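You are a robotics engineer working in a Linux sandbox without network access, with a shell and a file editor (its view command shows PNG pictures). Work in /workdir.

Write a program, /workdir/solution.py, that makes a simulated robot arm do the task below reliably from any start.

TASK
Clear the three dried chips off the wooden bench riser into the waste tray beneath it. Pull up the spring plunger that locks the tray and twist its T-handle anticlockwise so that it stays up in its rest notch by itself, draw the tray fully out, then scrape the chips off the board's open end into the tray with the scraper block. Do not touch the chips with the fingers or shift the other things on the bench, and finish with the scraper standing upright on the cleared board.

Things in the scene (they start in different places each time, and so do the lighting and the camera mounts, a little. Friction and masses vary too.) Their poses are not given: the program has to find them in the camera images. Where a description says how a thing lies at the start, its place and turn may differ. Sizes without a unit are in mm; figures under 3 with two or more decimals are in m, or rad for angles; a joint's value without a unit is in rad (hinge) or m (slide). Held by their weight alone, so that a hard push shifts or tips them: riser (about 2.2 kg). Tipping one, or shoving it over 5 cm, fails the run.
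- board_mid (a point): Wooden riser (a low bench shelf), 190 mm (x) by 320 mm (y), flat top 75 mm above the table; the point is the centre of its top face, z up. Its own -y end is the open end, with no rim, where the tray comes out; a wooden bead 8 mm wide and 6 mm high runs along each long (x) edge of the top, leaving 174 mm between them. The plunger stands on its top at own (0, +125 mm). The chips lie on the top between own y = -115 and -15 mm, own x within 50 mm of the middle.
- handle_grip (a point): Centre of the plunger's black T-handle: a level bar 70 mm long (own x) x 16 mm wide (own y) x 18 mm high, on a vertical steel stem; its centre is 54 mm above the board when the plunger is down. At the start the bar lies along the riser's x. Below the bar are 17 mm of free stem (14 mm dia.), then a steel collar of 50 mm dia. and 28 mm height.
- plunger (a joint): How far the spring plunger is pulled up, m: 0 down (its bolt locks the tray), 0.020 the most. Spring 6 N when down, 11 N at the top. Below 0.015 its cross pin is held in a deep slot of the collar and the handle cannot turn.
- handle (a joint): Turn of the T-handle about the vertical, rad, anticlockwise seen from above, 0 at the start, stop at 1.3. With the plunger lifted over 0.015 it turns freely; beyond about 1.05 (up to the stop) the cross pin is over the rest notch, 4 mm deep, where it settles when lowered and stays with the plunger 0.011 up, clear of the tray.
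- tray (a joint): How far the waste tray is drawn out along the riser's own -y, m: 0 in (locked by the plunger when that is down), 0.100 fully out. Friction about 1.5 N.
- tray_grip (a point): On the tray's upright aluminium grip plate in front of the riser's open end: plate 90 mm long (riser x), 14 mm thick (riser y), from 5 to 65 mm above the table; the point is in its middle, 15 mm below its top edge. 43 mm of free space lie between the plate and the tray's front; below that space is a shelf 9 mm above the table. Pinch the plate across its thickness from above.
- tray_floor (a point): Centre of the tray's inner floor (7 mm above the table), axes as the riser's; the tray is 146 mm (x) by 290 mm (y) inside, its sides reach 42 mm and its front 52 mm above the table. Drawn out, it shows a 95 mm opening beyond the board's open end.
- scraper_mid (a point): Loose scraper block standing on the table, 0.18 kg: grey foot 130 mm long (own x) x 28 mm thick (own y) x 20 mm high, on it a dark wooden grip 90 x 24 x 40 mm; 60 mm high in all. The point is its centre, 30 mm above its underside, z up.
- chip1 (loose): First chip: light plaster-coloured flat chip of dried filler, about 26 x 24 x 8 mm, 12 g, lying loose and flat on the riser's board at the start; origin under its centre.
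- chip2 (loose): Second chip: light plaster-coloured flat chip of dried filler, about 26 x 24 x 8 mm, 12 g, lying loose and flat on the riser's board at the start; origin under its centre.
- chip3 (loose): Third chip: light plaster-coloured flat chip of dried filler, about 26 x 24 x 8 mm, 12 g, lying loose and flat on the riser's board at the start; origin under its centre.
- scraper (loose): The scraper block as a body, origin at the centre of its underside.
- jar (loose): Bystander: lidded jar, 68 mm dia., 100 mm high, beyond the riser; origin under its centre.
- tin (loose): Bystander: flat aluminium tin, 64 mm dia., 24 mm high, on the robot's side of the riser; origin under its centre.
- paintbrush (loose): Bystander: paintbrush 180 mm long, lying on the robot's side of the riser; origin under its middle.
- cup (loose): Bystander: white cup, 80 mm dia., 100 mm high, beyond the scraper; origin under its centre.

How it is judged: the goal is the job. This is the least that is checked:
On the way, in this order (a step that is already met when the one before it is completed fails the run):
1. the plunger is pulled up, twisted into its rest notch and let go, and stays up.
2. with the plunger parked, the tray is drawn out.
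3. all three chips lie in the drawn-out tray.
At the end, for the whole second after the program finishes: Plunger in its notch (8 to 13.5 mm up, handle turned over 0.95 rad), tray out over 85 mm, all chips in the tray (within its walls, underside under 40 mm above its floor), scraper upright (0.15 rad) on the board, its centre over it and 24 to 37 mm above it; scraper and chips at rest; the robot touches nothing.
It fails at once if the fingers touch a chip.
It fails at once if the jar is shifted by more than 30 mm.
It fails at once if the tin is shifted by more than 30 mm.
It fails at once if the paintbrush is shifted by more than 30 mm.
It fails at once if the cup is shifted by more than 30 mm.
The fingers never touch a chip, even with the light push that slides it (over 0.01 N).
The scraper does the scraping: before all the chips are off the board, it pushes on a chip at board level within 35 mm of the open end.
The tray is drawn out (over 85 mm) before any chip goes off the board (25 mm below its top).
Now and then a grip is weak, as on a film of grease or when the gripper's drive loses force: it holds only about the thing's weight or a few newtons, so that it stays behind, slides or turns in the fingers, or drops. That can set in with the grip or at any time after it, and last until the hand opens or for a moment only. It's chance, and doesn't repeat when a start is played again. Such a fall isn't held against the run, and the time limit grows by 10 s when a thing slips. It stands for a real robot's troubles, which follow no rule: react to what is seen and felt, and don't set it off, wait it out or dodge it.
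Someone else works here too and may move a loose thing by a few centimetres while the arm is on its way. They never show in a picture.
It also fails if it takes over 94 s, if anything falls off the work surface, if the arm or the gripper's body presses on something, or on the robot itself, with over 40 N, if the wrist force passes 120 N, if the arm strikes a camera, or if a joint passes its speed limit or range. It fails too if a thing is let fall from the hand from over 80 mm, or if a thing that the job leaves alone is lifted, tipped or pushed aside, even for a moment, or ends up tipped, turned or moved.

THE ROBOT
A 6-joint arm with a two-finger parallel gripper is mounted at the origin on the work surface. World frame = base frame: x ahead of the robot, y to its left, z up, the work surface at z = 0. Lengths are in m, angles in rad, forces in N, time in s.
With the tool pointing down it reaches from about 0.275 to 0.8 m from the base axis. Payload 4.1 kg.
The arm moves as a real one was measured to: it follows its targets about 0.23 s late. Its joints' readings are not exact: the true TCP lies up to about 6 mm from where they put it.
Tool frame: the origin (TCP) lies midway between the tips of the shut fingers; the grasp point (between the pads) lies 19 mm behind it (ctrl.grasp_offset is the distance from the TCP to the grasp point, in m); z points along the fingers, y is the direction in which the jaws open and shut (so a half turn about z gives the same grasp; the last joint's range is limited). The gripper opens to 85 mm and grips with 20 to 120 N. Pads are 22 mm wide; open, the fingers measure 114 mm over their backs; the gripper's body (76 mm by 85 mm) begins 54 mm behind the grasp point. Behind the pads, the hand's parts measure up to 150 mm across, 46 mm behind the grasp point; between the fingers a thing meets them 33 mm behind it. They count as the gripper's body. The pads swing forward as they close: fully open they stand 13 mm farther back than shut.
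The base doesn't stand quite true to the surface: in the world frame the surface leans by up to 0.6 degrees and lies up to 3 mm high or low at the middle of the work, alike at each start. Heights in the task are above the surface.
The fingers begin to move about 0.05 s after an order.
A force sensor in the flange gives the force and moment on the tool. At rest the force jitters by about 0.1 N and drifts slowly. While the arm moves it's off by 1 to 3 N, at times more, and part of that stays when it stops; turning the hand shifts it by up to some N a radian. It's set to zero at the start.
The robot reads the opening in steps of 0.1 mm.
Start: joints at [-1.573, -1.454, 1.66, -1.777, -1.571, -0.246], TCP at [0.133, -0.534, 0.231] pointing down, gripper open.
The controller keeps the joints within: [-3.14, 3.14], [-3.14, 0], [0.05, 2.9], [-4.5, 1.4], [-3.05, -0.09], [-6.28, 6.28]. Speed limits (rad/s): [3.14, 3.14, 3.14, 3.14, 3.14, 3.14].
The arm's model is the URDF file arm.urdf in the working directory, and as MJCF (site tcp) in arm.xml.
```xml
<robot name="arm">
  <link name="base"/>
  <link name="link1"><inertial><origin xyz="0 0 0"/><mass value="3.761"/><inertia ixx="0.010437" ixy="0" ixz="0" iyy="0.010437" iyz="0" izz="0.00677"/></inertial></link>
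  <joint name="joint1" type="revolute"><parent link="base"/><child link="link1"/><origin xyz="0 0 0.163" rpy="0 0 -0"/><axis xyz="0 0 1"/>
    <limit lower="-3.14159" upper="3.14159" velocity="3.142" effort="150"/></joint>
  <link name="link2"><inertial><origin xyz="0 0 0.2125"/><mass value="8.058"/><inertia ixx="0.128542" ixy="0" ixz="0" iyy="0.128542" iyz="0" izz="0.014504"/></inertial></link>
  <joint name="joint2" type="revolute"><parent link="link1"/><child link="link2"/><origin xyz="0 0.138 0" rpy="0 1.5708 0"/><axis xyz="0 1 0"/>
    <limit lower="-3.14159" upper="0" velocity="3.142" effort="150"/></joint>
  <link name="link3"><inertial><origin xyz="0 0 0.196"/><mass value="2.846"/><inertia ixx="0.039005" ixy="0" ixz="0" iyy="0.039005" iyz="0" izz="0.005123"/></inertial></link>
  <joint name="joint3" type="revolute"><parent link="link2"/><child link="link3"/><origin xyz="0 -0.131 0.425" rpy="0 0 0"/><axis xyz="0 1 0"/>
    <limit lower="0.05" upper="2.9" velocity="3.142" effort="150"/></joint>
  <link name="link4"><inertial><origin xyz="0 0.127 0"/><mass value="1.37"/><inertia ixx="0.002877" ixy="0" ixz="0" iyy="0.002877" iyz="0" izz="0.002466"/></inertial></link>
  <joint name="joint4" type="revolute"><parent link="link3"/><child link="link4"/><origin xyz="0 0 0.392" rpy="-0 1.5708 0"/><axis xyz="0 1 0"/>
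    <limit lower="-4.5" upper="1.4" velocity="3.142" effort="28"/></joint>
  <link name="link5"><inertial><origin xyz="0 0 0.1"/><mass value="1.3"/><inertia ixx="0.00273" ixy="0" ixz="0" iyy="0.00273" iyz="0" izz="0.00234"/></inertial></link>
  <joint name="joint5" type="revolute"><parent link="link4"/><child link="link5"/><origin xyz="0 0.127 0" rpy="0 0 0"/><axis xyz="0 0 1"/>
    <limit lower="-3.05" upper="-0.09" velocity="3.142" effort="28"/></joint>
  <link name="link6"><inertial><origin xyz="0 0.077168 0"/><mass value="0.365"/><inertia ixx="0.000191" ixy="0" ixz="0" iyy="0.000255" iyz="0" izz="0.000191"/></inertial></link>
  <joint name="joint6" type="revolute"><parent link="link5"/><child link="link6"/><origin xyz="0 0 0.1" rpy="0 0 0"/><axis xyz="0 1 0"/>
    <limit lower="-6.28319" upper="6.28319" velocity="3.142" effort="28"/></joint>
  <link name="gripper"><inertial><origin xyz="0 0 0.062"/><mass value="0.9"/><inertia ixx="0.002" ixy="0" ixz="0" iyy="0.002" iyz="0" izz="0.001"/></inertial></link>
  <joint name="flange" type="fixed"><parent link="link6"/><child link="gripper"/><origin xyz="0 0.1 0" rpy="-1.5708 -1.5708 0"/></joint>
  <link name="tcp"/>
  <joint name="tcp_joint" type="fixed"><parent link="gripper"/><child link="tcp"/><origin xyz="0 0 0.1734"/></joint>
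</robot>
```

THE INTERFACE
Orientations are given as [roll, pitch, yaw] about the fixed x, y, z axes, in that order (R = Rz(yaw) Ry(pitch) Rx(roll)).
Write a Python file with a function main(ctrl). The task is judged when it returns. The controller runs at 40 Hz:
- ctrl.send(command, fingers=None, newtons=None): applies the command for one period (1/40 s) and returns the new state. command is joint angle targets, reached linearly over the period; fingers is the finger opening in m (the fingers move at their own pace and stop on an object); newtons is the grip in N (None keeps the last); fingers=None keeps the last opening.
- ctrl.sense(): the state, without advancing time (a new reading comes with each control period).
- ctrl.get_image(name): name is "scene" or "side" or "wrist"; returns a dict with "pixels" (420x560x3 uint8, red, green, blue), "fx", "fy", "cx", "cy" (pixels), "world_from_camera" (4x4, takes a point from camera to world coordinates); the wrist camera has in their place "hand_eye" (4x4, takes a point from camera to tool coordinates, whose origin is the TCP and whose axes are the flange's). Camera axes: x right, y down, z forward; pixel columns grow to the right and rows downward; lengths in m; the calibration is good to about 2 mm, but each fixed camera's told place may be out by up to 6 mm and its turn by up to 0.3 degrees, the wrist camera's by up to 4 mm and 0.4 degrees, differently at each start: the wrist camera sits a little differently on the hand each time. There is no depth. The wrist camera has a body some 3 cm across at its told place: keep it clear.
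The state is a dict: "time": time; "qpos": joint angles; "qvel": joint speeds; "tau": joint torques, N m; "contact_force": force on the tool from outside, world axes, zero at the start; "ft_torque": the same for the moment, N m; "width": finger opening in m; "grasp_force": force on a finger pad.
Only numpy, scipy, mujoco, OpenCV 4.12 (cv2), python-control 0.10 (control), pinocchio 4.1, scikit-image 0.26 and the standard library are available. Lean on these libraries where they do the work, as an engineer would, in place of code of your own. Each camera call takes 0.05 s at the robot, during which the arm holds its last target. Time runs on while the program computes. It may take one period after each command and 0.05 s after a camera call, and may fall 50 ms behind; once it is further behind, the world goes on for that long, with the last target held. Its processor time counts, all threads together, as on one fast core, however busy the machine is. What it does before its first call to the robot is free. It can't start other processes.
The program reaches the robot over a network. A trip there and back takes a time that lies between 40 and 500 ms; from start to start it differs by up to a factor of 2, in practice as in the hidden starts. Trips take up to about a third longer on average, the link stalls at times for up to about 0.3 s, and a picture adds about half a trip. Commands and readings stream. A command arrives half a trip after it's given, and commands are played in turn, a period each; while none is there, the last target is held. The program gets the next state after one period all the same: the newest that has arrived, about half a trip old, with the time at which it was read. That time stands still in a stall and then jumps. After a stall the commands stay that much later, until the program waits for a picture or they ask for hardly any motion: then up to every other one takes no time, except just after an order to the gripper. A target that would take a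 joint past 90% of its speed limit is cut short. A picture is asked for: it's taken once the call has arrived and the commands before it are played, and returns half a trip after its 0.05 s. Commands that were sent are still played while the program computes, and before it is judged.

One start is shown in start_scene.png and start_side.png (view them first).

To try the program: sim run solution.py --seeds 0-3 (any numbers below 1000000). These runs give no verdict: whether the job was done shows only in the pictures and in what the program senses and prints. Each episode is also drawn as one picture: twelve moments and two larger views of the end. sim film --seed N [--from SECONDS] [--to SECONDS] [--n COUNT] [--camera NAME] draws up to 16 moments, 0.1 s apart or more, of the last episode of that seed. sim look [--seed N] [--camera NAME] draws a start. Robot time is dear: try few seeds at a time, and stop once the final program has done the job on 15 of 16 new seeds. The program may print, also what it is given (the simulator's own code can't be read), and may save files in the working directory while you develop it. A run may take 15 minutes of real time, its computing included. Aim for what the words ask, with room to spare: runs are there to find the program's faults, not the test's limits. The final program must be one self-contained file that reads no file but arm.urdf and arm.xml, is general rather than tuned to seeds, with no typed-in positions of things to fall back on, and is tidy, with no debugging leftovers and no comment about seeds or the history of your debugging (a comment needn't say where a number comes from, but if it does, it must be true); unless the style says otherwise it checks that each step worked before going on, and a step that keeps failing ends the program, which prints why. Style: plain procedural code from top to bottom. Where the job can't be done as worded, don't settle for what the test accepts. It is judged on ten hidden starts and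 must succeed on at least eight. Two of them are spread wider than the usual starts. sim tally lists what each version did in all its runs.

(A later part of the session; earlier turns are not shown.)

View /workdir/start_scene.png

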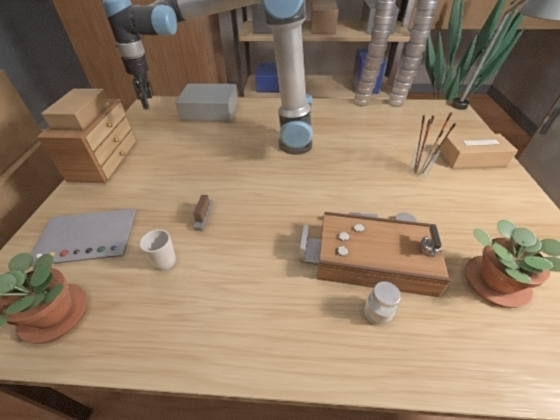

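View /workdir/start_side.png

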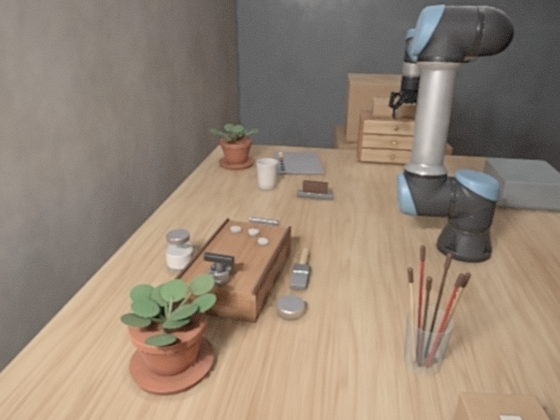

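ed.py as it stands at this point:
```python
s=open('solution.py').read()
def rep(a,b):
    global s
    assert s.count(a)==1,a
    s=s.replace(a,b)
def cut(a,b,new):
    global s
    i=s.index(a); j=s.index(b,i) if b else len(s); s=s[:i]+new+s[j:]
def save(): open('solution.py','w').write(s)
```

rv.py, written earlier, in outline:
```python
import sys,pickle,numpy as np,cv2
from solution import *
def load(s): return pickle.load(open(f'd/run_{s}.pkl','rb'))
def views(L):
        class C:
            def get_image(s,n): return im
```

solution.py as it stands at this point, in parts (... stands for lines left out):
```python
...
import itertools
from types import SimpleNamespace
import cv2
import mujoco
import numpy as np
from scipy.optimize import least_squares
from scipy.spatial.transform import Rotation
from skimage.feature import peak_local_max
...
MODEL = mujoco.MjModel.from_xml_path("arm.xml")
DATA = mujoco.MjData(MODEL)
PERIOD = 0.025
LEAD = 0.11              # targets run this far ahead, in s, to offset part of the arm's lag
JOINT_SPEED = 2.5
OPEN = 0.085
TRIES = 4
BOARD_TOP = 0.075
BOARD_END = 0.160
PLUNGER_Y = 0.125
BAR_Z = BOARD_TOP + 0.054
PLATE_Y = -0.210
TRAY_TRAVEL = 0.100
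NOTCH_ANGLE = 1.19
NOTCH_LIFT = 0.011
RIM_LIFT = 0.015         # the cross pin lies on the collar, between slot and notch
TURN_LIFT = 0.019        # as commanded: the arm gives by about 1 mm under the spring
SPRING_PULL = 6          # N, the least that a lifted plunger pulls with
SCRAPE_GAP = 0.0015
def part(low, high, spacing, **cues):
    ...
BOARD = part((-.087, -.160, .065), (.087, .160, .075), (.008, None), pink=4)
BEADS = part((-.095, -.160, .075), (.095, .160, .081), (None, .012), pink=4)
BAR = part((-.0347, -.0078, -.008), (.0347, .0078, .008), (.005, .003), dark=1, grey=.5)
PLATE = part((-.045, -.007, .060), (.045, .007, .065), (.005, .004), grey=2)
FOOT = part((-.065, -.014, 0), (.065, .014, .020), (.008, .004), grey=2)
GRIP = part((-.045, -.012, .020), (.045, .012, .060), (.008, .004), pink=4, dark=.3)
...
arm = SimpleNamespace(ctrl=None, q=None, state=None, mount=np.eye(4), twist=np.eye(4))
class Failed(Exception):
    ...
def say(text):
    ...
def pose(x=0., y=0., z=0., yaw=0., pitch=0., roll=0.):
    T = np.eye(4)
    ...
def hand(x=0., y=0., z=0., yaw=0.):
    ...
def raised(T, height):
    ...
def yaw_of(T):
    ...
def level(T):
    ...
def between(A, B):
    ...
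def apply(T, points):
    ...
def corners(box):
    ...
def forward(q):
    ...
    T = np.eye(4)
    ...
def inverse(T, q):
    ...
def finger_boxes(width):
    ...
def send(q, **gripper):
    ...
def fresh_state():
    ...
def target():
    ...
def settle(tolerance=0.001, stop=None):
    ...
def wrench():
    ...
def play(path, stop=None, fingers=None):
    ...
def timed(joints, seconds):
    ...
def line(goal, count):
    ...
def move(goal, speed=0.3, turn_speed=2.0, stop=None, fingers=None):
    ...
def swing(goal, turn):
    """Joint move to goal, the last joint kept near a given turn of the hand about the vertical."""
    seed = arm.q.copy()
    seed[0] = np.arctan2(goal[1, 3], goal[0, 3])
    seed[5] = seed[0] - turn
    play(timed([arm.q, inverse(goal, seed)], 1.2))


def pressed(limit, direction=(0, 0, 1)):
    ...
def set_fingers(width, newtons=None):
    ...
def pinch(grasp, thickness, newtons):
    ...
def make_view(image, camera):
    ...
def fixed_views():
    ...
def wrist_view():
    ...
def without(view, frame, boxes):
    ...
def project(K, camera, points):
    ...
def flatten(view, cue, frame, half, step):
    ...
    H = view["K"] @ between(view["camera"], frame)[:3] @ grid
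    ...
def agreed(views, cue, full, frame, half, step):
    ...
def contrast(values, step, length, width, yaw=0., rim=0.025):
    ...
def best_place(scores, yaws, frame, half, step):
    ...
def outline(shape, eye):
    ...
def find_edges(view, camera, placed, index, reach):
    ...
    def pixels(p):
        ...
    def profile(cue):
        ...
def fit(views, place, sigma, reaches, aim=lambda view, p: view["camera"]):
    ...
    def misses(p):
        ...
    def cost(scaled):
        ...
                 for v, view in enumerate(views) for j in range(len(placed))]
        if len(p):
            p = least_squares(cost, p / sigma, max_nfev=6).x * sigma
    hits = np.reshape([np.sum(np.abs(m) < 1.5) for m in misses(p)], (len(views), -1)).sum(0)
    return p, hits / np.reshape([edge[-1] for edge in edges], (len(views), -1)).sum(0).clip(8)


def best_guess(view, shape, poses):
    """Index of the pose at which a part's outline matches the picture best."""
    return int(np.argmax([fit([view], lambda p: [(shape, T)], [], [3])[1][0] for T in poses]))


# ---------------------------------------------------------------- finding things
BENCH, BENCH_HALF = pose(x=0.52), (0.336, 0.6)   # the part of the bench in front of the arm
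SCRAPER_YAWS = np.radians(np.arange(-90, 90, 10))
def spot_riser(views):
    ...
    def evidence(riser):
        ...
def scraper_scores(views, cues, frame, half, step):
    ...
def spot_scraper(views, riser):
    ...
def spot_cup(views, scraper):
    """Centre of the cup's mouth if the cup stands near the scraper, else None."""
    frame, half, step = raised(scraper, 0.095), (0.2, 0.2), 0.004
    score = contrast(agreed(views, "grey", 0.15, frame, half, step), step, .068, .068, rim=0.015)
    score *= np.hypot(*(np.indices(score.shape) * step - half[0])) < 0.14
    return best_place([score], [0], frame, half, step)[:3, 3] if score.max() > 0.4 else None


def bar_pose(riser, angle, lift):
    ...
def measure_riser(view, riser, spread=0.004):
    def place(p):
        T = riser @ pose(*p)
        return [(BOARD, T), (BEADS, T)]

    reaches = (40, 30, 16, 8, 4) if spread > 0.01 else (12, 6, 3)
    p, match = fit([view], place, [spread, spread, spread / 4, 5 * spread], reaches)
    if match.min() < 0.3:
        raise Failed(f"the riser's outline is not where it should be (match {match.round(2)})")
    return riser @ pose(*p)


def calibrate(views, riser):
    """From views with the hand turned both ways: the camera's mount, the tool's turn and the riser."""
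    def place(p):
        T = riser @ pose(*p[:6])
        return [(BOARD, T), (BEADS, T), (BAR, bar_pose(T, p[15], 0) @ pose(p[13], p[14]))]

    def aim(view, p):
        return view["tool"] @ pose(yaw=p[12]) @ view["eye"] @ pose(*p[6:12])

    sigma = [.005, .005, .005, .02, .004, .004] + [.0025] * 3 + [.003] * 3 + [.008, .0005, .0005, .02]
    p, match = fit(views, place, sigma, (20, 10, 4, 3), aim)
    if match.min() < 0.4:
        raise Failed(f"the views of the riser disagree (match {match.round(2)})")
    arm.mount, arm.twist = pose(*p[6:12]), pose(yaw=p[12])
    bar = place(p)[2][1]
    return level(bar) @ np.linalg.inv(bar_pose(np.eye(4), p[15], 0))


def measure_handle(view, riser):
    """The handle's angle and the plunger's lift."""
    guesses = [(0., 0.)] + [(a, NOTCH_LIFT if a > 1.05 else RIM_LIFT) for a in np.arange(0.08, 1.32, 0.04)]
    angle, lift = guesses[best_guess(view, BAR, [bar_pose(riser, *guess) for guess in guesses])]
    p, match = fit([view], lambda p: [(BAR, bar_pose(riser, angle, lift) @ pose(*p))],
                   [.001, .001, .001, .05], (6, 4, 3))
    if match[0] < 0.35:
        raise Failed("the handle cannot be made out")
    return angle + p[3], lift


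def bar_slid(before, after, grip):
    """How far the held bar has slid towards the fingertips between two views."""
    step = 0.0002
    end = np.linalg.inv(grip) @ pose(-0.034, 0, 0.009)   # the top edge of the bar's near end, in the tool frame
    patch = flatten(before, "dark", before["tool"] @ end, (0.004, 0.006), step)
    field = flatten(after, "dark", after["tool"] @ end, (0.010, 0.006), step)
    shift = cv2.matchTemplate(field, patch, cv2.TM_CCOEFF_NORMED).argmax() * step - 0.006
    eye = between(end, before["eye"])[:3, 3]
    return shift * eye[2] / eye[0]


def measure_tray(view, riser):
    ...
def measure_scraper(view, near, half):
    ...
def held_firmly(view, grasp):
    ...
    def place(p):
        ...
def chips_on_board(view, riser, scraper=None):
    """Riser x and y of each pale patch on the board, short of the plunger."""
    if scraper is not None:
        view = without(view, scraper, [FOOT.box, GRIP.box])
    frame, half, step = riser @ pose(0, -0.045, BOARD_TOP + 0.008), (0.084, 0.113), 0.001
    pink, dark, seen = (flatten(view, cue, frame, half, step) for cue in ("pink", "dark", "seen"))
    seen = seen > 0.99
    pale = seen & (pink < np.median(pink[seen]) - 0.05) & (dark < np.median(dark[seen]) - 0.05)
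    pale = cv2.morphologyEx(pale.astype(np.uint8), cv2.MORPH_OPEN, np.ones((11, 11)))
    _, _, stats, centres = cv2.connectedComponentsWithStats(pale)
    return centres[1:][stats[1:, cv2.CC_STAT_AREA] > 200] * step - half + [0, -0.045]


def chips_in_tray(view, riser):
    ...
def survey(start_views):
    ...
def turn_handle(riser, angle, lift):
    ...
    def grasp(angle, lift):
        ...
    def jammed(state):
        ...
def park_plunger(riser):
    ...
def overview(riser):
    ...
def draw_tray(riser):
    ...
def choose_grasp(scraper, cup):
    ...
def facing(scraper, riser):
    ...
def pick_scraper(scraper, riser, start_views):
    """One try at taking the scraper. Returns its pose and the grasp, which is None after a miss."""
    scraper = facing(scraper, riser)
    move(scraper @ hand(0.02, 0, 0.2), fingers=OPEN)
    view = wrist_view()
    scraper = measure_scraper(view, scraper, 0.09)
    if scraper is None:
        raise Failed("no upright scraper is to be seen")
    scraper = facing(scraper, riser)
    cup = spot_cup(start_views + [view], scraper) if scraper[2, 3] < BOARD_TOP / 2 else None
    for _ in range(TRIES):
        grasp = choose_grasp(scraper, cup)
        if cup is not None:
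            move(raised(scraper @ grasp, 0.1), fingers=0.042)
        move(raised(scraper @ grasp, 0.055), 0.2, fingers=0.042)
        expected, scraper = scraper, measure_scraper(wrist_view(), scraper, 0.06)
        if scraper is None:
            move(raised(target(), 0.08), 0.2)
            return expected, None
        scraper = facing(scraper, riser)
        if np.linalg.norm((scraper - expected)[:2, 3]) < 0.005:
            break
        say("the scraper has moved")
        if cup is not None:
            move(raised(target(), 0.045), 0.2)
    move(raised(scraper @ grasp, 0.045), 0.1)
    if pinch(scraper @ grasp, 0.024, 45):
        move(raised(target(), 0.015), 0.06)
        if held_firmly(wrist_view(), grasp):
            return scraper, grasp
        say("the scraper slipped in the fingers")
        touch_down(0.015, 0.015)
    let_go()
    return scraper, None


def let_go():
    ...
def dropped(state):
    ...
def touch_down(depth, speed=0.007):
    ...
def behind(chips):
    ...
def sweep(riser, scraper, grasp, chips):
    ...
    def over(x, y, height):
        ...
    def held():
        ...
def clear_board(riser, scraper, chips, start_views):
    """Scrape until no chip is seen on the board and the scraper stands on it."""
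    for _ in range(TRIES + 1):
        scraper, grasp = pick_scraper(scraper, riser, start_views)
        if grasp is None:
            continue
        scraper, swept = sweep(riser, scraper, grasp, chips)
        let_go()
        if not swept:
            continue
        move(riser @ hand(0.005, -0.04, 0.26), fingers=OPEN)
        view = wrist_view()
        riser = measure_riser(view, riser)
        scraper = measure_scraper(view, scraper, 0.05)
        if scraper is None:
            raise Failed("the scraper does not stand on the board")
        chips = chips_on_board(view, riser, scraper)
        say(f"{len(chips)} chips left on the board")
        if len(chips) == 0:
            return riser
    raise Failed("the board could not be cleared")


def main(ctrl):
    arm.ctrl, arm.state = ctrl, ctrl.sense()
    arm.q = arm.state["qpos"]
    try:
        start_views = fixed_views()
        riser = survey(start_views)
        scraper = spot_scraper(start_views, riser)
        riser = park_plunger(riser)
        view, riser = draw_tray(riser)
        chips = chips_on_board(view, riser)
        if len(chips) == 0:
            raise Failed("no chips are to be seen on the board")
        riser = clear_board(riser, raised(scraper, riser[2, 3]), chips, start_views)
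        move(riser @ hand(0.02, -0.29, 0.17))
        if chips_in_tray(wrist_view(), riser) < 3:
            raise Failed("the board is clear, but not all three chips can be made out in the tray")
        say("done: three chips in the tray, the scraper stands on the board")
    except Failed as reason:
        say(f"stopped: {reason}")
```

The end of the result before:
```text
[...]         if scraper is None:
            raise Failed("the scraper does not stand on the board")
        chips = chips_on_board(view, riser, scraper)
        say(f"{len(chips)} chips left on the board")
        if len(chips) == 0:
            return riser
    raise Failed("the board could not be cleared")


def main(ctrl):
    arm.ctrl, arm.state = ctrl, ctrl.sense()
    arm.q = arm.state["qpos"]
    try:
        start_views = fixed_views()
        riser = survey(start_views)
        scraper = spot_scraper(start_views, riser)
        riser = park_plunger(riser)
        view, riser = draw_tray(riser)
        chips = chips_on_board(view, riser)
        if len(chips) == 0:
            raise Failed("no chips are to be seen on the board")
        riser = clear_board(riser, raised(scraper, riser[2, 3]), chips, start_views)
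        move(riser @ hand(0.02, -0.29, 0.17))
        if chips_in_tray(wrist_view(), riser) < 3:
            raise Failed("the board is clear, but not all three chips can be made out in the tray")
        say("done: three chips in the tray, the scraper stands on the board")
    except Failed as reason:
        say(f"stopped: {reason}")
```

```bash
cd /workdir; python - <<'E'
from ed import *
rep('''    scraper = measure_scraper(view, scraper, 0.09)
    if scraper is None:
        raise Failed("no upright scraper is to be seen")
    scraper = facing(scraper, riser)
    cup = spot_cup(start_views + [view], scraper) if scraper[2, 3] < BOARD_TOP / 2 else None
''','''    on_bench = scraper[2, 3] < BOARD_TOP / 2
    expected, scraper = scraper, measure_scraper(view, scraper, 0.09)
    if scraper is None:
        say("no upright scraper is to be seen here")
        return (raised(spot_scraper(fixed_views(), riser), riser[2, 3]) if on_bench else expected), None
    scraper = facing(scraper, riser)
    cup = spot_cup(start_views + [view], scraper) if on_bench else None
''')
rep('''        scraper = measure_scraper(view, scraper, 0.05)
        if scraper is None:
            raise Failed("the scraper does not stand on the board")
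        chips = chips_on_board(view, riser, scraper)
        say(f"{len(chips)} chips left on the board")
        if len(chips) == 0:
            return riser
    raise Failed("the board could not be cleared")''','''        standing = measure_scraper(view, scraper, 0.05)
        chips = chips_on_board(view, riser, scraper if standing is None else standing)
        say(f"{len(chips)} chips left on the board")
        if len(chips) == 0:
            if standing is None:
                raise Failed("the scraper is not seen standing on the board")
            return riser
    raise Failed(f"the board is not clear after {TRIES + 1} tries with the scraper")''')
rep("score.max() > 0.4 else","score.max() > 0.33 else")
rep("    if match[0] < 0.35:","    if match[0] < 0.28:")
rep("    if match.min() < 0.4:","    if match.min() < 0.3:")
rep("    if match.min() < 0.3:\n        raise Failed(f\"the riser's","    if match.min() < 0.25:\n        raise Failed(f\"the riser's")
rep('"""Joint move to goal, the last joint kept near a given turn of the hand about the vertical."""','"""Joint move to goal, where the hand has the yaw turn; the last joint takes the matching winding."""')
save()
E
cat > t8.py <<'E'
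from rv import *
import solution as S
F=S.fit; rec=[]
def spy(*a,**k):
    r=F(*a,**k); rec.append(r[1]); return r
S.fit=spy
for s in [16]+list(range(17,31))+[33,34,35]:
    L=load(s); V=views(L); arm.twist=L['images'][-1][4]
    R=V[7]['tool']@np.linalg.inv(hand(0,PLUNGER_Y,.2)); R=level(R)
    rec.clear(); R=measure_riser(V[7],R); m1=rec[-1]; rec.clear(); a,l=measure_handle(V[7],R); g=np.array(rec[:-1]).ravel(); ang=np.r_[0,np.arange(.08,1.32,.04)]
    hm=rec[-1]; R=measure_riser(V[8],R); m2=rec[-1]; R=measure_riser(V[9],R); m3=rec[-1]; measure_riser(V[-2],R); m4=rec[-1]
    fr=R@pose(0,-.045,.083); pk,dk=(flatten(V[9],c,fr,(.084,.113),.001) for c in('pink','dark')); ch=chips_on_board(V[9],R); ij=((ch-[0,-.045]+[.084,.113])*1000).astype(int)
    print(s,'handle %.2f best %.2f other %.2f'%(a,g.max(),g[np.abs(ang-1.19)>.13].max()),hm,'riser',m1,m2,m3,m4,'chips',len(ch),'%.2f %.2f'%((np.median(pk)-cv2.blur(pk,(7,7))[ij[:,1],ij[:,0]]).min(),(np.median(dk)-dk[ij[:,1],ij[:,0]]).min()))
E
python t8.py
```

```text
16 handle 1.19 best 0.47 other 0.21 [0.61] riser [0.91 0.88] [0.86 0.8 ] [1.   0.88] [0.83 0.78] chips 3 0.10 0.27
17 handle 1.20 best 0.63 other 0.29 [0.76] riser [0.82 0.92] [1.   0.89] [0.95 0.87] [0.9  0.93] chips 3 0.08 0.43
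18 handle 1.19 best 0.34 other 0.24 [0.47] riser [0.64 0.85] [0.95 0.79] [0.91 0.86] [0.68 0.76] chips 3 0.11 0.38
19 handle 1.19 best 0.55 other 0.18 [0.68] riser [0.82 0.96] [0.86 0.68] [0.91 0.76] [0.5  0.85] chips 3 0.14 0.31
20 handle 1.17 best 0.55 other 0.21 [0.71] riser [0.55 0.96] [0.95 0.87] [0.77 0.92] [0.83 0.87] chips 3 0.09 0.33
21 handle 1.20 best 0.68 other 0.21 [0.84] riser [0.68 0.96] [0.95 1.  ] [0.95 1.  ] [0.77 0.98] chips 3 0.13 0.29
22 handle 1.19 best 0.68 other 0.26 [0.76] riser [0.55 1.  ] [0.91 0.92] [1. 1.] [0.82 0.93] chips 3 0.13 0.38
23 handle 1.19 best 0.71 other 0.26 [0.76] riser [0.86 1.  ] [0.91 0.92] [1.   0.87] [0.85 0.89] chips 3 0.12 0.35
24 handle 1.21 best 0.50 other 0.21 [0.63] riser [0.77 0.85] [0.86 1.  ] [0.95 0.92] [0.74 0.82] chips 3 0.11 0.33
25 handle 1.19 best 0.42 other 0.29 [0.63] riser [0.59 1.  ] [1.   0.85] [0.95 0.82] [0.83 0.74] chips 3 0.11 0.35
26 handle 1.19 best 0.53 other 0.18 [0.74] riser [0.73 0.96] [0.91 0.88] [0.82 0.84] [0.84 0.83] chips 3 0.07 0.37
27 handle 1.20 best 0.61 other 0.24 [0.68] riser [0.36 0.88] [1.   0.95] [0.95 0.97] [0.74 0.89] chips 3 0.14 0.44
28 handle 1.19 best 0.58 other 0.26 [0.71] riser [0.82 0.96] [0.95 0.89] [0.91 0.89] [0.85 0.8 ] chips 3 0.13 0.39
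29 handle 1.20 best 0.61 other 0.24 [0.74] riser [0.77 1.  ] [0.95 1.  ] [1.   0.97] [0.85 0.87] chips 3 0.09 0.35
30 handle 1.19 best 0.45 other 0.24 [0.55] riser [0.73 0.85] [0.82 0.79] [0.86 0.82] [0.8  0.69] chips 3 0.15 0.37
33 handle 1.20 best 0.50 other 0.24 [0.53] riser [0.86 0.96] [0.91 0.87] [0.91 0.95] [0.77 0.96] chips 3 0.11 0.44
34 handle 1.20 best 0.61 other 0.32 [0.71] riser [0.86 0.81] [0.95 0.93] [1.   0.93] [0.81 0.91] chips 3 0.09 0.30
35 handle 1.19 best 0.47 other 0.21 [0.58] riser [0.45 0.92] [0.95 0.79] [0.86 0.84] [0.85 0.67] chips 3 0.12 0.28
```

```bash
cd /workdir; python - <<'E'
from ed import *
cut("def best_guess","# ------","")
cut("def measure_handle","def bar_slid",'''def measure_handle(view, riser):
    """The handle's angle and the plunger's lift."""
    def refined(guess):
        p, match = fit([view], lambda p: [(BAR, bar_pose(riser, *guess) @ pose(*p))],
                       [.001, .001, .001, .05], (6, 4, 3))
        return match[0], guess[0] + p[3], guess[1]

    guesses = [(0., 0.)] + [(a, NOTCH_LIFT if a > 1.05 else RIM_LIFT) for a in np.arange(0.1, 1.32, 0.08)]
    match, angle, lift = max(map(refined, guesses))
    if match < 0.3:
        raise Failed("the handle cannot be made out")
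    return (angle, lift) if angle > 0.05 else (angle, 0.)


''')
rep("    if match.min() < 0.25:\n        raise Failed(f\"the riser's","    if match.mean() < 0.35:\n        raise Failed(f\"the riser's")
rep("(pink < np.median(pink[seen]) - 0.05) & (dark < np.median(dark[seen]) - 0.05)","(pink < np.median(pink[seen]) - 0.04) & (dark < np.median(dark[seen]) - 0.12)")
cut('''        say(f"{len(chips)} chips left''','''    raise Failed(f"the board is not''','''        move(riser @ hand(0.02, -0.29, 0.17))
        caught = chips_in_tray(wrist_view(), riser)
        say(f"{len(chips)} chips seen on the board, {caught} in the tray")
        if caught >= 3:
            if standing is None:
                raise Failed("the scraper is not seen standing on the board")
            return
        if len(chips) == 0:
            raise Failed("the board is clear, but not all three chips can be made out in the tray")
''')
rep("Scrape until no chip is seen on the board and the scraper stands on it.","Scrape until the chips are seen in the tray and the scraper stands on the board.")
cut("        riser = clear_board(",'        say("done','''        clear_board(riser, raised(scraper, riser[2, 3]), chips, start_views)
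''')
save()
E
cat > t8.py <<'E'
from rv import *
import time
for s in [1,2,9,11]+list(range(16,36)):
    L=load(s); V=views(L); arm.twist=L['images'][-1][4]
    R=measure_riser(V[7],level(V[7]['tool']@np.linalg.inv(hand(0,PLUNGER_Y,.2)))); t=time.process_time(); h=measure_handle(V[7],R); t=time.process_time()-t
    R0=level(V[4]['tool']@np.linalg.inv(hand(0,PLUNGER_Y,.2))); h0=measure_handle(V[4],measure_riser(dict(V[4]),R0,.011))
    k=9 if s not in(31,32) else 12; R=measure_riser(V[k],R); n=len(chips_on_board(V[k],R)); R=measure_riser(V[-2],R)
    S_=measure_scraper(V[-2],R@pose(0,0,.075),.06); print(s,np.round(h,3),np.round(h0,3),round(t,2),n,len(chips_on_board(V[-2],R,S_)),chips_in_tray(V[-1],R))
E
python t8.py; sim run solution.py --seeds 100-107 | grep -v printed
```

```text
1 [1.19 0.01] [0.02 0.  ] 0.69 3 0 3
2 [1.19 0.01] [0.01 0.  ] 0.72 3 0 3
9 [1.19 0.01] [0.01 0.  ] 0.41 3 0 3
11 [1.19 0.01] [0. 0.] 0.31 3 0 3
16 [1.16 0.01] [0.01 0.  ] 0.54 3 0 3
17 [1.2  0.01] [0.01 0.  ] 0.74 3 0 3
18 [1.19 0.01] [0. 0.] 0.74 3 0 3
19 [1.2  0.01] [0.01 0.  ] 0.37 3 0 3
20 [1.17 0.01] [0. 0.] 0.35 3 0 3
21 [1.2  0.01] [0.01 0.  ] 0.36 3 0 3
22 [1.2  0.01] [0. 0.] 0.36 3 0 3
23 [1.18 0.01] [-0.  0.] 0.37 3 0 3
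24 [1.18 0.01] [-0.01  0.  ] 0.37 3 0 3
25 [1.19 0.01] [0. 0.] 0.37 3 0 3
26 [1.18 0.01] [-0.  0.] 0.31 3 0 3
27 [1.2  0.01] [0. 0.] 0.32 3 0 3
28 [1.2  0.01] [0.01 0.  ] 0.38 3 0 3
29 [1.2  0.01] [0. 0.] 0.38 3 0 3
30 [1.19 0.01] [0. 0.] 0.38 3 0 3
31 [0. 0.] [0. 0.] 0.73 3 0 3
32 [0.69 0.01] [0. 0.] 0.55 3 0 3
33 [1.22 0.01] [0. 0.] 0.82 3 0 3
34 [1.2  0.01] [0. 0.] 0.31 3 0 3
35 [1.16 0.01] [0. 0.] 0.55 3 0 3
seed 100: ran (56.57 s, 1.09 s of it while the program computed)
  peaks (forces smoothed over 0.04 s; joint_speed as a share of its limit): {'wrist_N': 16.77, 'joint_speed': 0.77}
     19.0 s  handle let go at 1.19 rad
     29.5 s  tray 99 mm out
     55.2 s  0 chips seen on the board, 3 in the tray
     55.2 s  done: three chips in the tray, the scraper stands on the board
seed 101: ran (58.36 s, 0.93 s of it while the program computed)
  peaks (forces smoothed over 0.04 s; joint_speed as a share of its limit): {'wrist_N': 20.7, 'joint_speed': 0.77}
     19.7 s  handle let go at 1.20 rad
     30.5 s  tray 98 mm out
     57.0 s  0 chips seen on the board, 3 in the tray
     57.0 s  done: three chips in the tray, the scraper stands on the board
seed 102: ran (57.34 s, 1.34 s of it while the program computed)
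  peaks (forces smoothed over 0.04 s; joint_speed as a share of its limit): {'wrist_N': 15.61, 'joint_speed': 0.77}; upsets: ['scraper was moved 26 mm at 31.4 s']
     19.3 s  handle let go at 1.21 rad
     29.7 s  tray 99 mm out
     56.0 s  0 chips seen on the board, 3 in the tray
     56.0 s  done: three chips in the tray, the scraper stands on the board
seed 103: ran (61.17 s, 1.11 s of it while the program computed)
  peaks (forces smoothed over 0.04 s; joint_speed as a share of its limit): {'wrist_N': 18.54, 'joint_speed': 0.77}; upsets: ['scraper was moved 18 mm at 32.4 s']
     20.0 s  handle let go at 1.19 rad
     30.6 s  tray 97 mm out
     59.8 s  0 chips seen on the board, 3 in the tray
     59.8 s  done: three chips in the tray, the scraper stands on the board
seed 104: ran (58.73 s, 0.75 s of it while the program computed)
  peaks (forces smoothed over 0.04 s; joint_speed as a share of its limit): {'wrist_N': 21.09, 'joint_speed': 0.77}
     19.3 s  handle let go at 1.20 rad
     30.0 s  tray 99 mm out
     57.3 s  0 chips seen on the board, 3 in the tray
     57.3 s  done: three chips in the tray, the scraper stands on the board
seed 105: ran (60.08 s, 0.98 s of it while the program computed)
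  peaks (forces smoothed over 0.04 s; joint_speed as a share of its limit): {'wrist_N': 25.14, 'joint_speed': 0.77}
     20.6 s  handle let go at 1.20 rad
     31.8 s  tray 99 mm out
     58.6 s  0 chips seen on the board, 3 in the tray
     58.6 s  done: three chips in the tray, the scraper stands on the board
seed 106: ran (56.73 s, 1.18 s of it while the program computed)
  peaks (forces smoothed over 0.04 s; joint_speed as a share of its limit): {'wrist_N': 15.85, 'joint_speed': 0.77}
     19.8 s  handle let go at 1.17 rad
     30.1 s  tray 99 mm out
     55.4 s  0 chips seen on the board, 3 in the tray
     55.4 s  done: three chips in the tray, the scraper stands on the board
seed 107: ran (58.81 s, 1.14 s of it while the program computed)
  peaks (forces smoothed over 0.04 s; joint_speed as a share of its limit): {'wrist_N': 18.06, 'joint_speed': 0.77}
     19.7 s  handle let go at 1.20 rad
     30.2 s  tray 98 mm out
     57.4 s  0 chips seen on the board, 3 in the tray
     57.4 s  done: three chips in the tray, the scraper stands on the board
seed 100 drawn, picture: /workdir/pics/film_60_100.png
seed 101 drawn, picture: /workdir/pics/film_60_101.png
seed 102 drawn, picture: /workdir/pics/film_60_102.png
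seed 103 drawn, picture: /workdir/pics/film_60_103.png
seed 104 drawn, picture: /workdir/pics/film_60_104.png
seed 105 drawn, picture: /workdir/pics/film_60_105.png
seed 106 drawn, picture: /workdir/pics/film_60_106.png
seed 107 drawn, picture: /workdir/pics/film_60_107.png
8 run
```

```bash
cd /workdir; sim run solution.py --seeds 108-115 | grep -v -e printed -e drawn; sim tally | tail -3; python - <<'E'
import cv2,glob,numpy as np
for name,rng in (('m.png',range(100,108)),('m2.png',range(108,116))):
    ims=[cv2.resize(cv2.imread(glob.glob(f'pics/film_*_{s}.png')[0])[675:],None,fx=.78,fy=.78,interpolation=cv2.INTER_AREA) for s in rng]
    cv2.imwrite(name,np.vstack([np.hstack(ims[i:i+2]) for i in range(0,8,2)]))
E
```

View /workdir/m.png

View /workdir/m2.png

```text
seed 108: ran (66.19 s, 1.02 s of it while the program computed)
  peaks (forces smoothed over 0.04 s; joint_speed as a share of its limit): {'wrist_N': 23.17, 'joint_speed': 0.77}; upsets: ['scraper was moved 27 mm at 25.5 s']
     19.2 s  handle let go at 1.19 rad
     29.6 s  tray 98 mm out
     37.1 s  the scraper slipped in the fingers
     64.8 s  0 chips seen on the board, 3 in the tray
     64.8 s  done: three chips in the tray, the scraper stands on the board
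seed 109: ran (59.43 s, 1.18 s of it while the program computed)
  peaks (forces smoothed over 0.04 s; joint_speed as a share of its limit): {'wrist_N': 22.5, 'joint_speed': 0.77}
     19.6 s  handle let go at 1.19 rad
     30.3 s  tray 98 mm out
     58.0 s  0 chips seen on the board, 3 in the tray
     58.0 s  done: three chips in the tray, the scraper stands on the board
seed 110: ran (73.12 s, 1.41 s of it while the program computed)
  peaks (forces smoothed over 0.04 s; joint_speed as a share of its limit): {'wrist_N': 15.85, 'joint_speed': 0.77}
     19.6 s  handle let go at 1.20 rad
     30.3 s  tray 99 mm out
     35.5 s  the scraper has moved
     39.4 s  the scraper has moved
     43.4 s  the scraper has moved
     46.7 s  the scraper has moved
     71.7 s  0 chips seen on the board, 3 in the tray
     71.7 s  done: three chips in the tray, the scraper stands on the board
seed 111: ran (58.42 s, 1.12 s of it while the program computed)
  peaks (forces smoothed over 0.04 s; joint_speed as a share of its limit): {'wrist_N': 20.43, 'joint_speed': 0.77}
     20.1 s  handle let go at 1.20 rad
     30.7 s  tray 98 mm out
     57.0 s  0 chips seen on the board, 3 in the tray
     57.0 s  done: three chips in the tray, the scraper stands on the board
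seed 112: ran (58.65 s, 1.07 s of it while the program computed)
  peaks (forces smoothed over 0.04 s; joint_speed as a share of its limit): {'wrist_N': 15.29, 'joint_speed': 0.77}
     19.6 s  handle let go at 1.20 rad
     30.3 s  tray 98 mm out
     57.2 s  0 chips seen on the board, 3 in the tray
     57.2 s  done: three chips in the tray, the scraper stands on the board
seed 113: ran (58.51 s, 1.1 s of it while the program computed)
  peaks (forces smoothed over 0.04 s; joint_speed as a share of its limit): {'wrist_N': 25.39, 'joint_speed': 0.77}
     19.7 s  handle let go at 1.16 rad
     30.7 s  tray 97 mm out
     57.1 s  0 chips seen on the board, 3 in the tray
     57.1 s  done: three chips in the tray, the scraper stands on the board
seed 114: ran (55.4 s, 1.08 s of it while the program computed)
  peaks (forces smoothed over 0.04 s; joint_speed as a share of its limit): {'wrist_N': 25.38, 'joint_speed': 0.77}
     19.2 s  handle let go at 1.21 rad
     29.7 s  tray 97 mm out
     54.0 s  0 chips seen on the board, 3 in the tray
     54.0 s  done: three chips in the tray, the scraper stands on the board
seed 115: ran (60.18 s, 1.02 s of it while the program computed)
  peaks (forces smoothed over 0.04 s; joint_speed as a share of its limit): {'wrist_N': 18.96, 'joint_speed': 0.77}
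     20.2 s  handle let go at 1.18 rad
     30.9 s  tray 98 mm out
     58.8 s  0 chips seen on the board, 3 in the tray
     58.8 s  done: three chips in the tray, the scraper stands on the board
8 run
version 12, devf.py: 1 runs, on seeds 34; peak wrist force 15 N, highest fall 38 mm, largest shift of a thing to be left alone 0 mm
version 13, devf.py: 1 runs, on seeds 35; peak wrist force 22 N, highest fall 43 mm, largest shift of a thing to be left alone 0 mm
version 14, solution.py as it stands: 16 runs, on seeds 100-115; peak wrist force 25 N, highest fall 51 mm, largest shift of a thing to be left alone 0 mm
```

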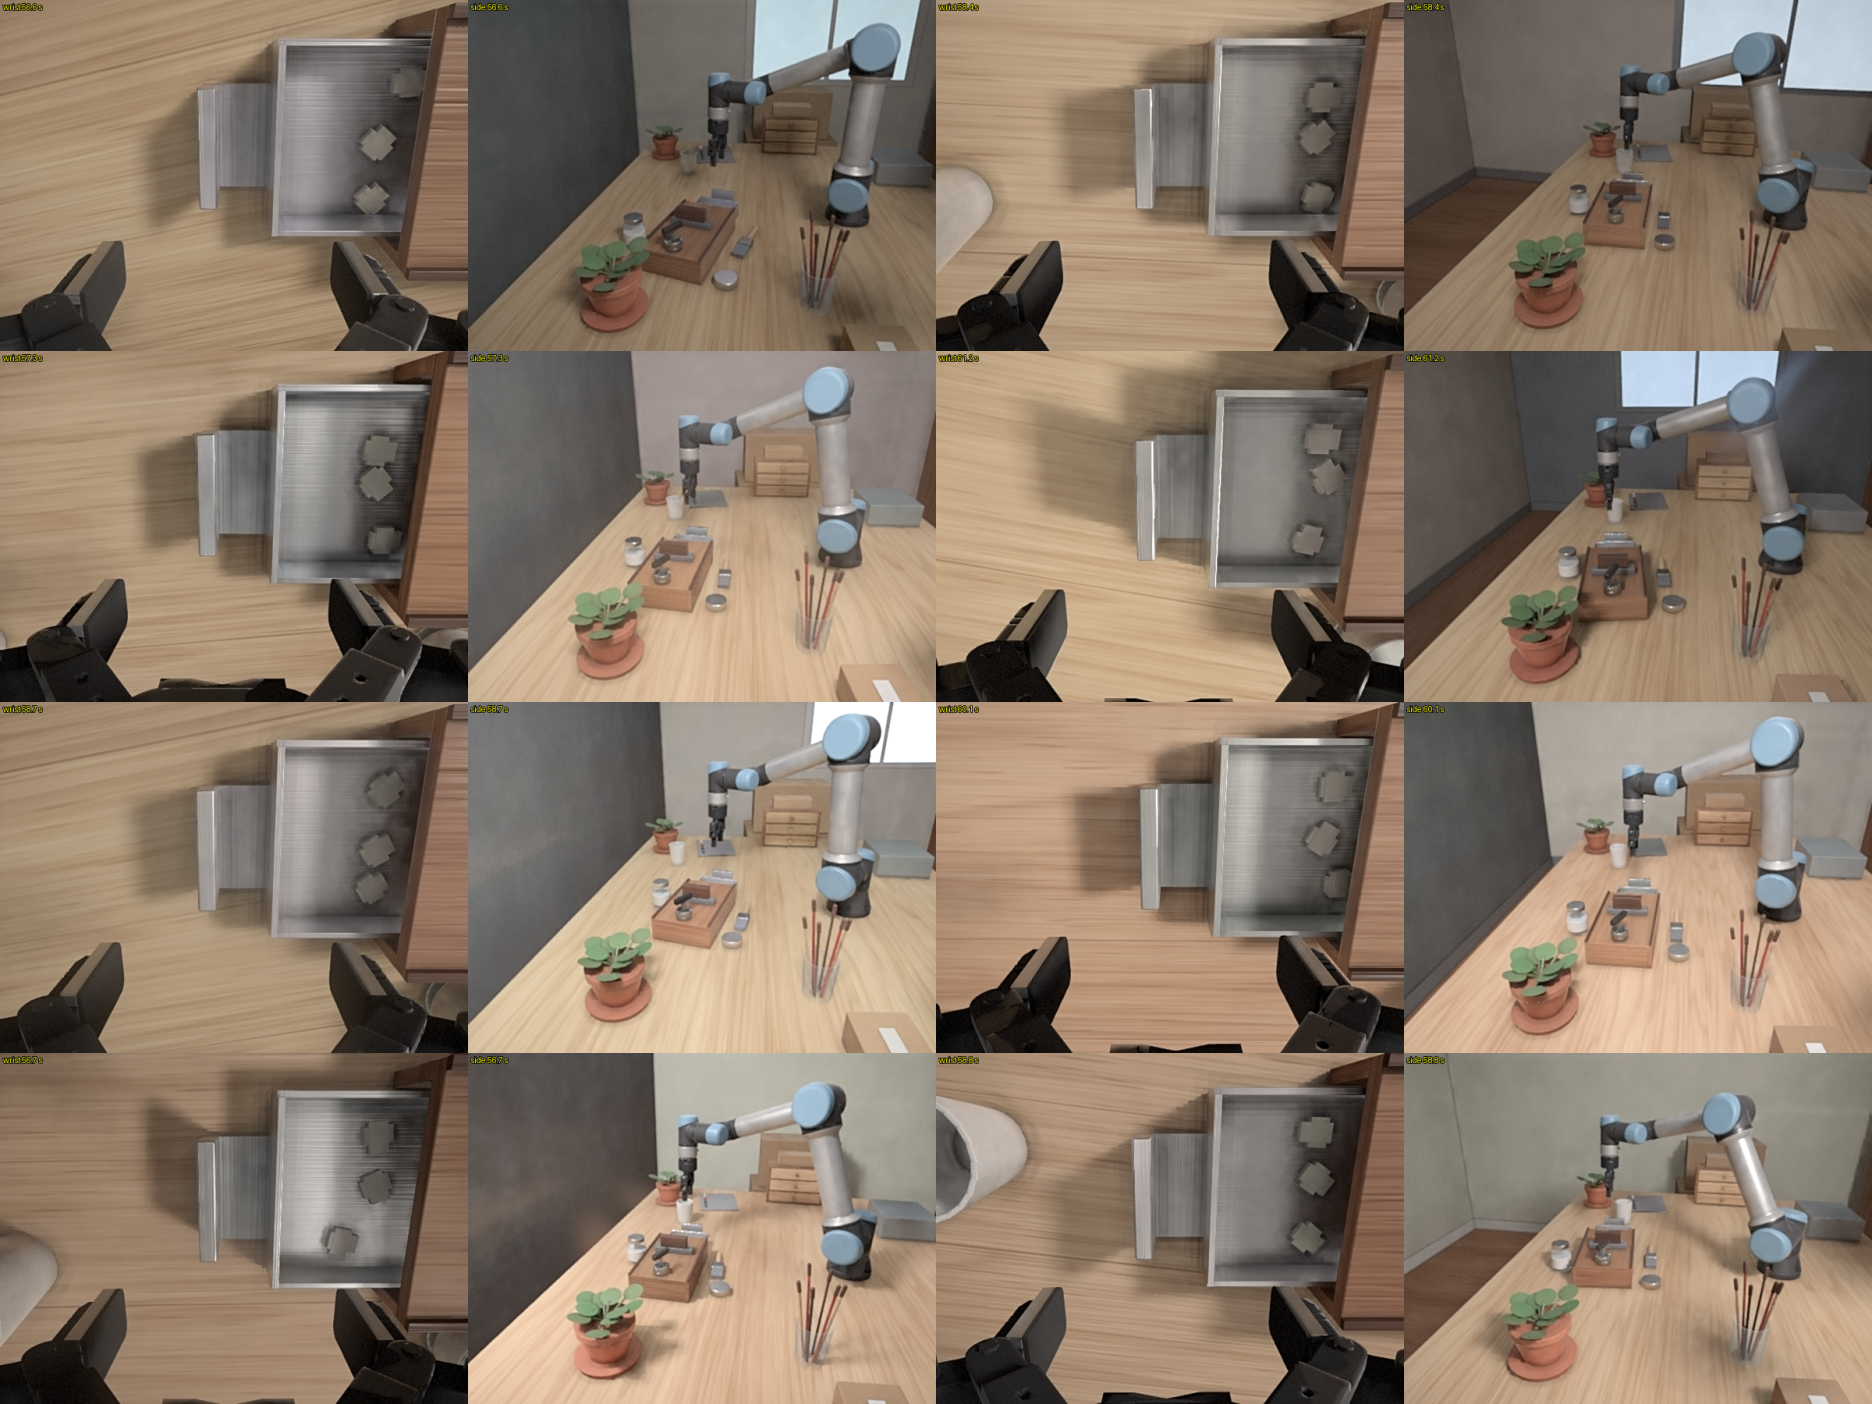

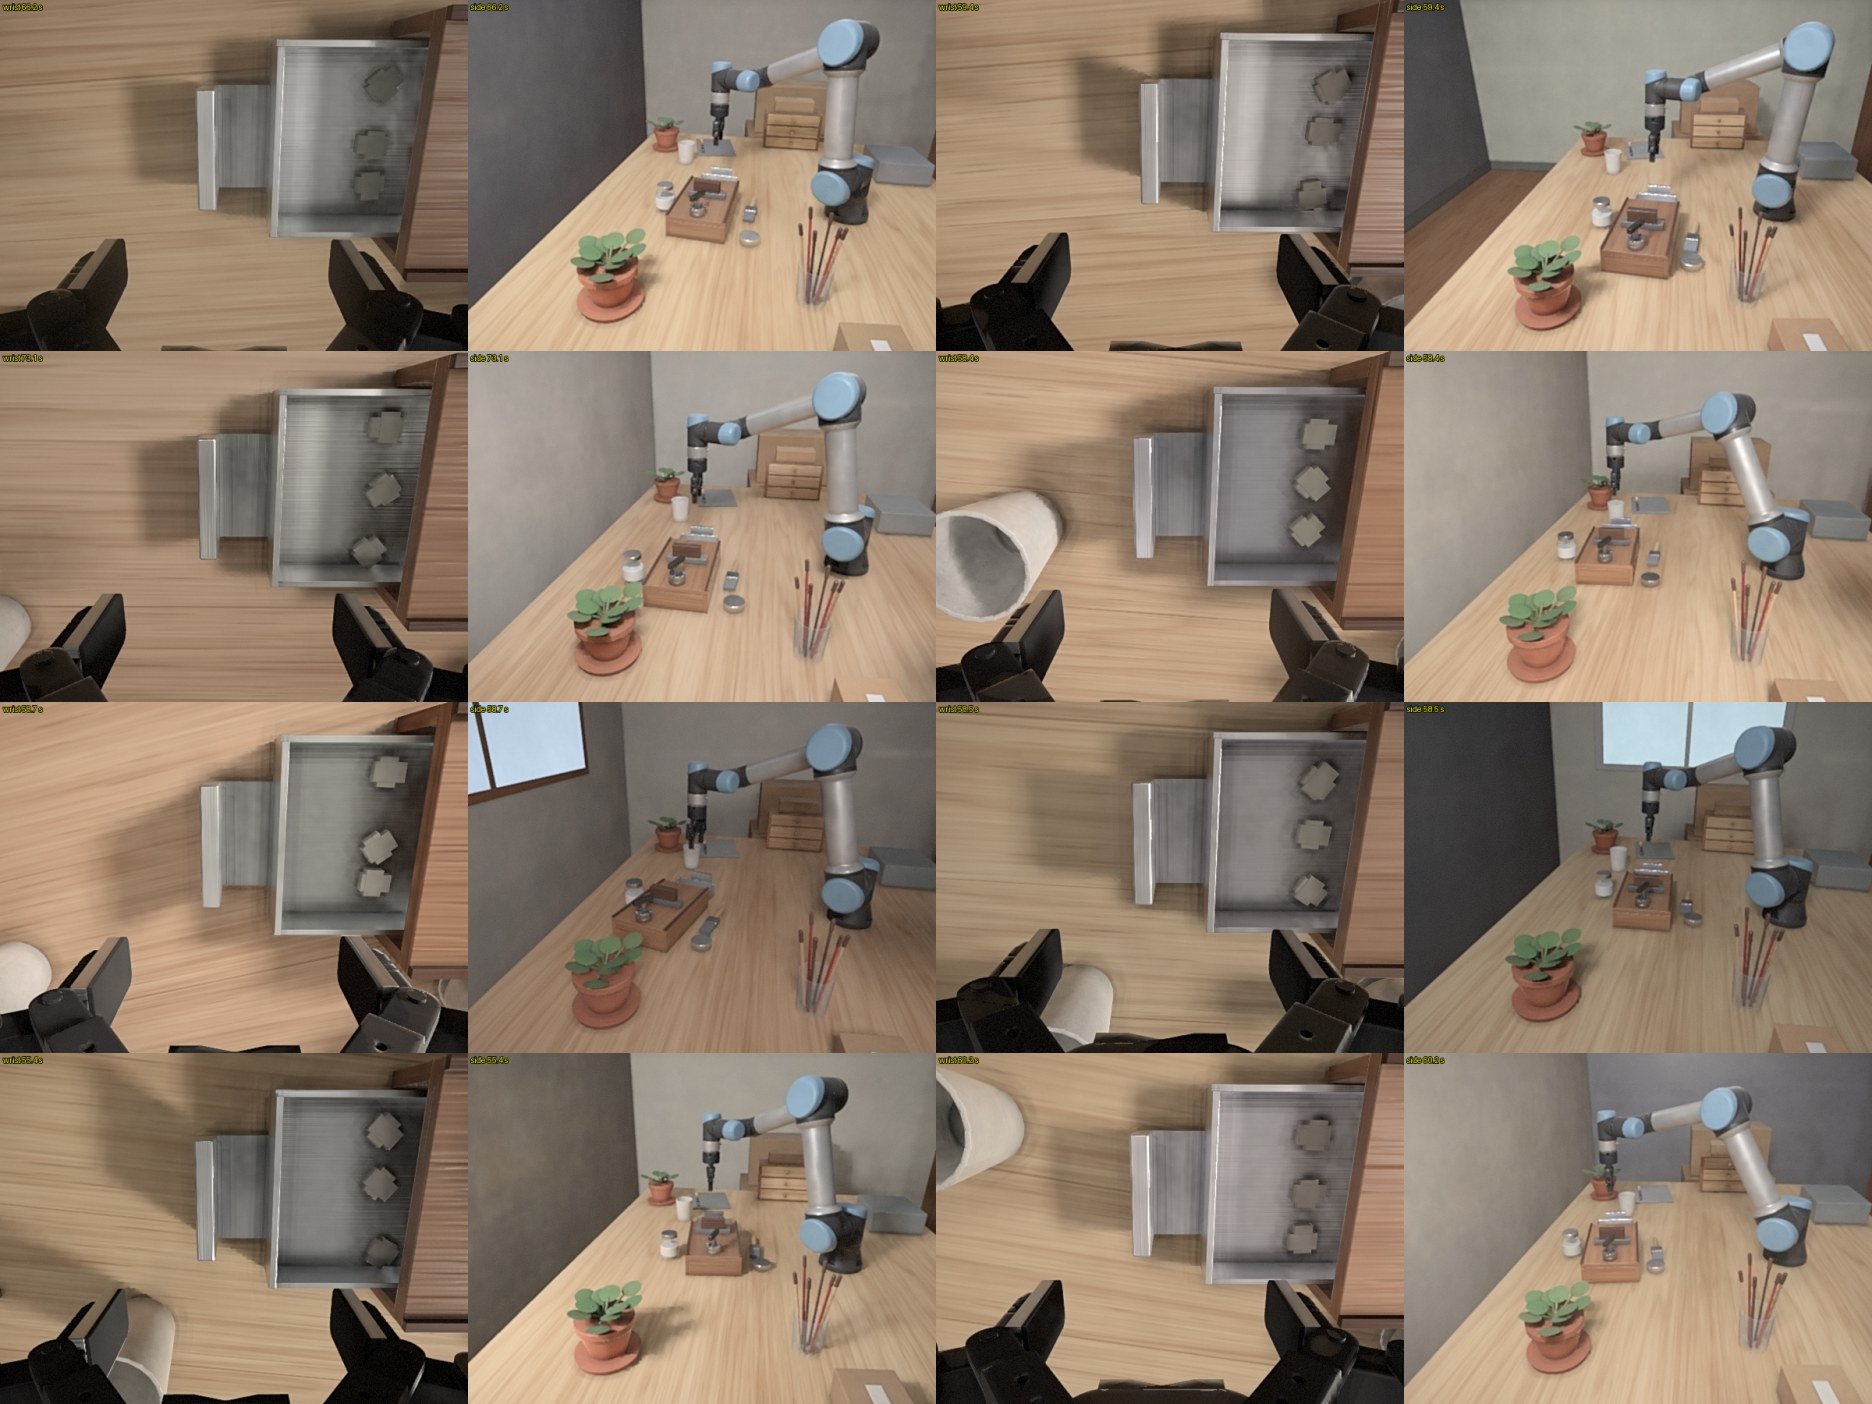

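```bash
cd /workdir; sim film --seed 110 --from 32.5 --to 55 --n 16 --camera wrist
```

```text
picture: /workdir/pics/part_1_110.png
```

View /workdir/pics/part_1_110.png

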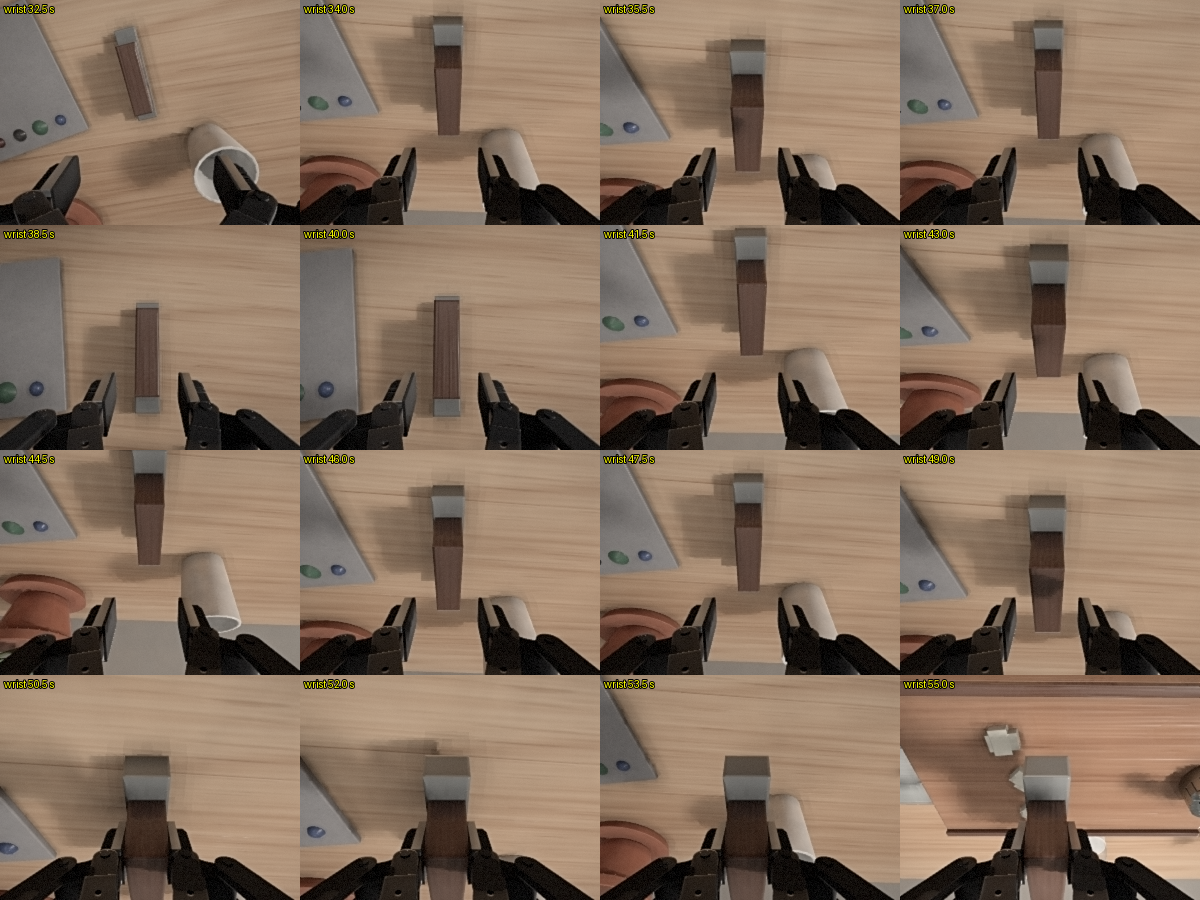

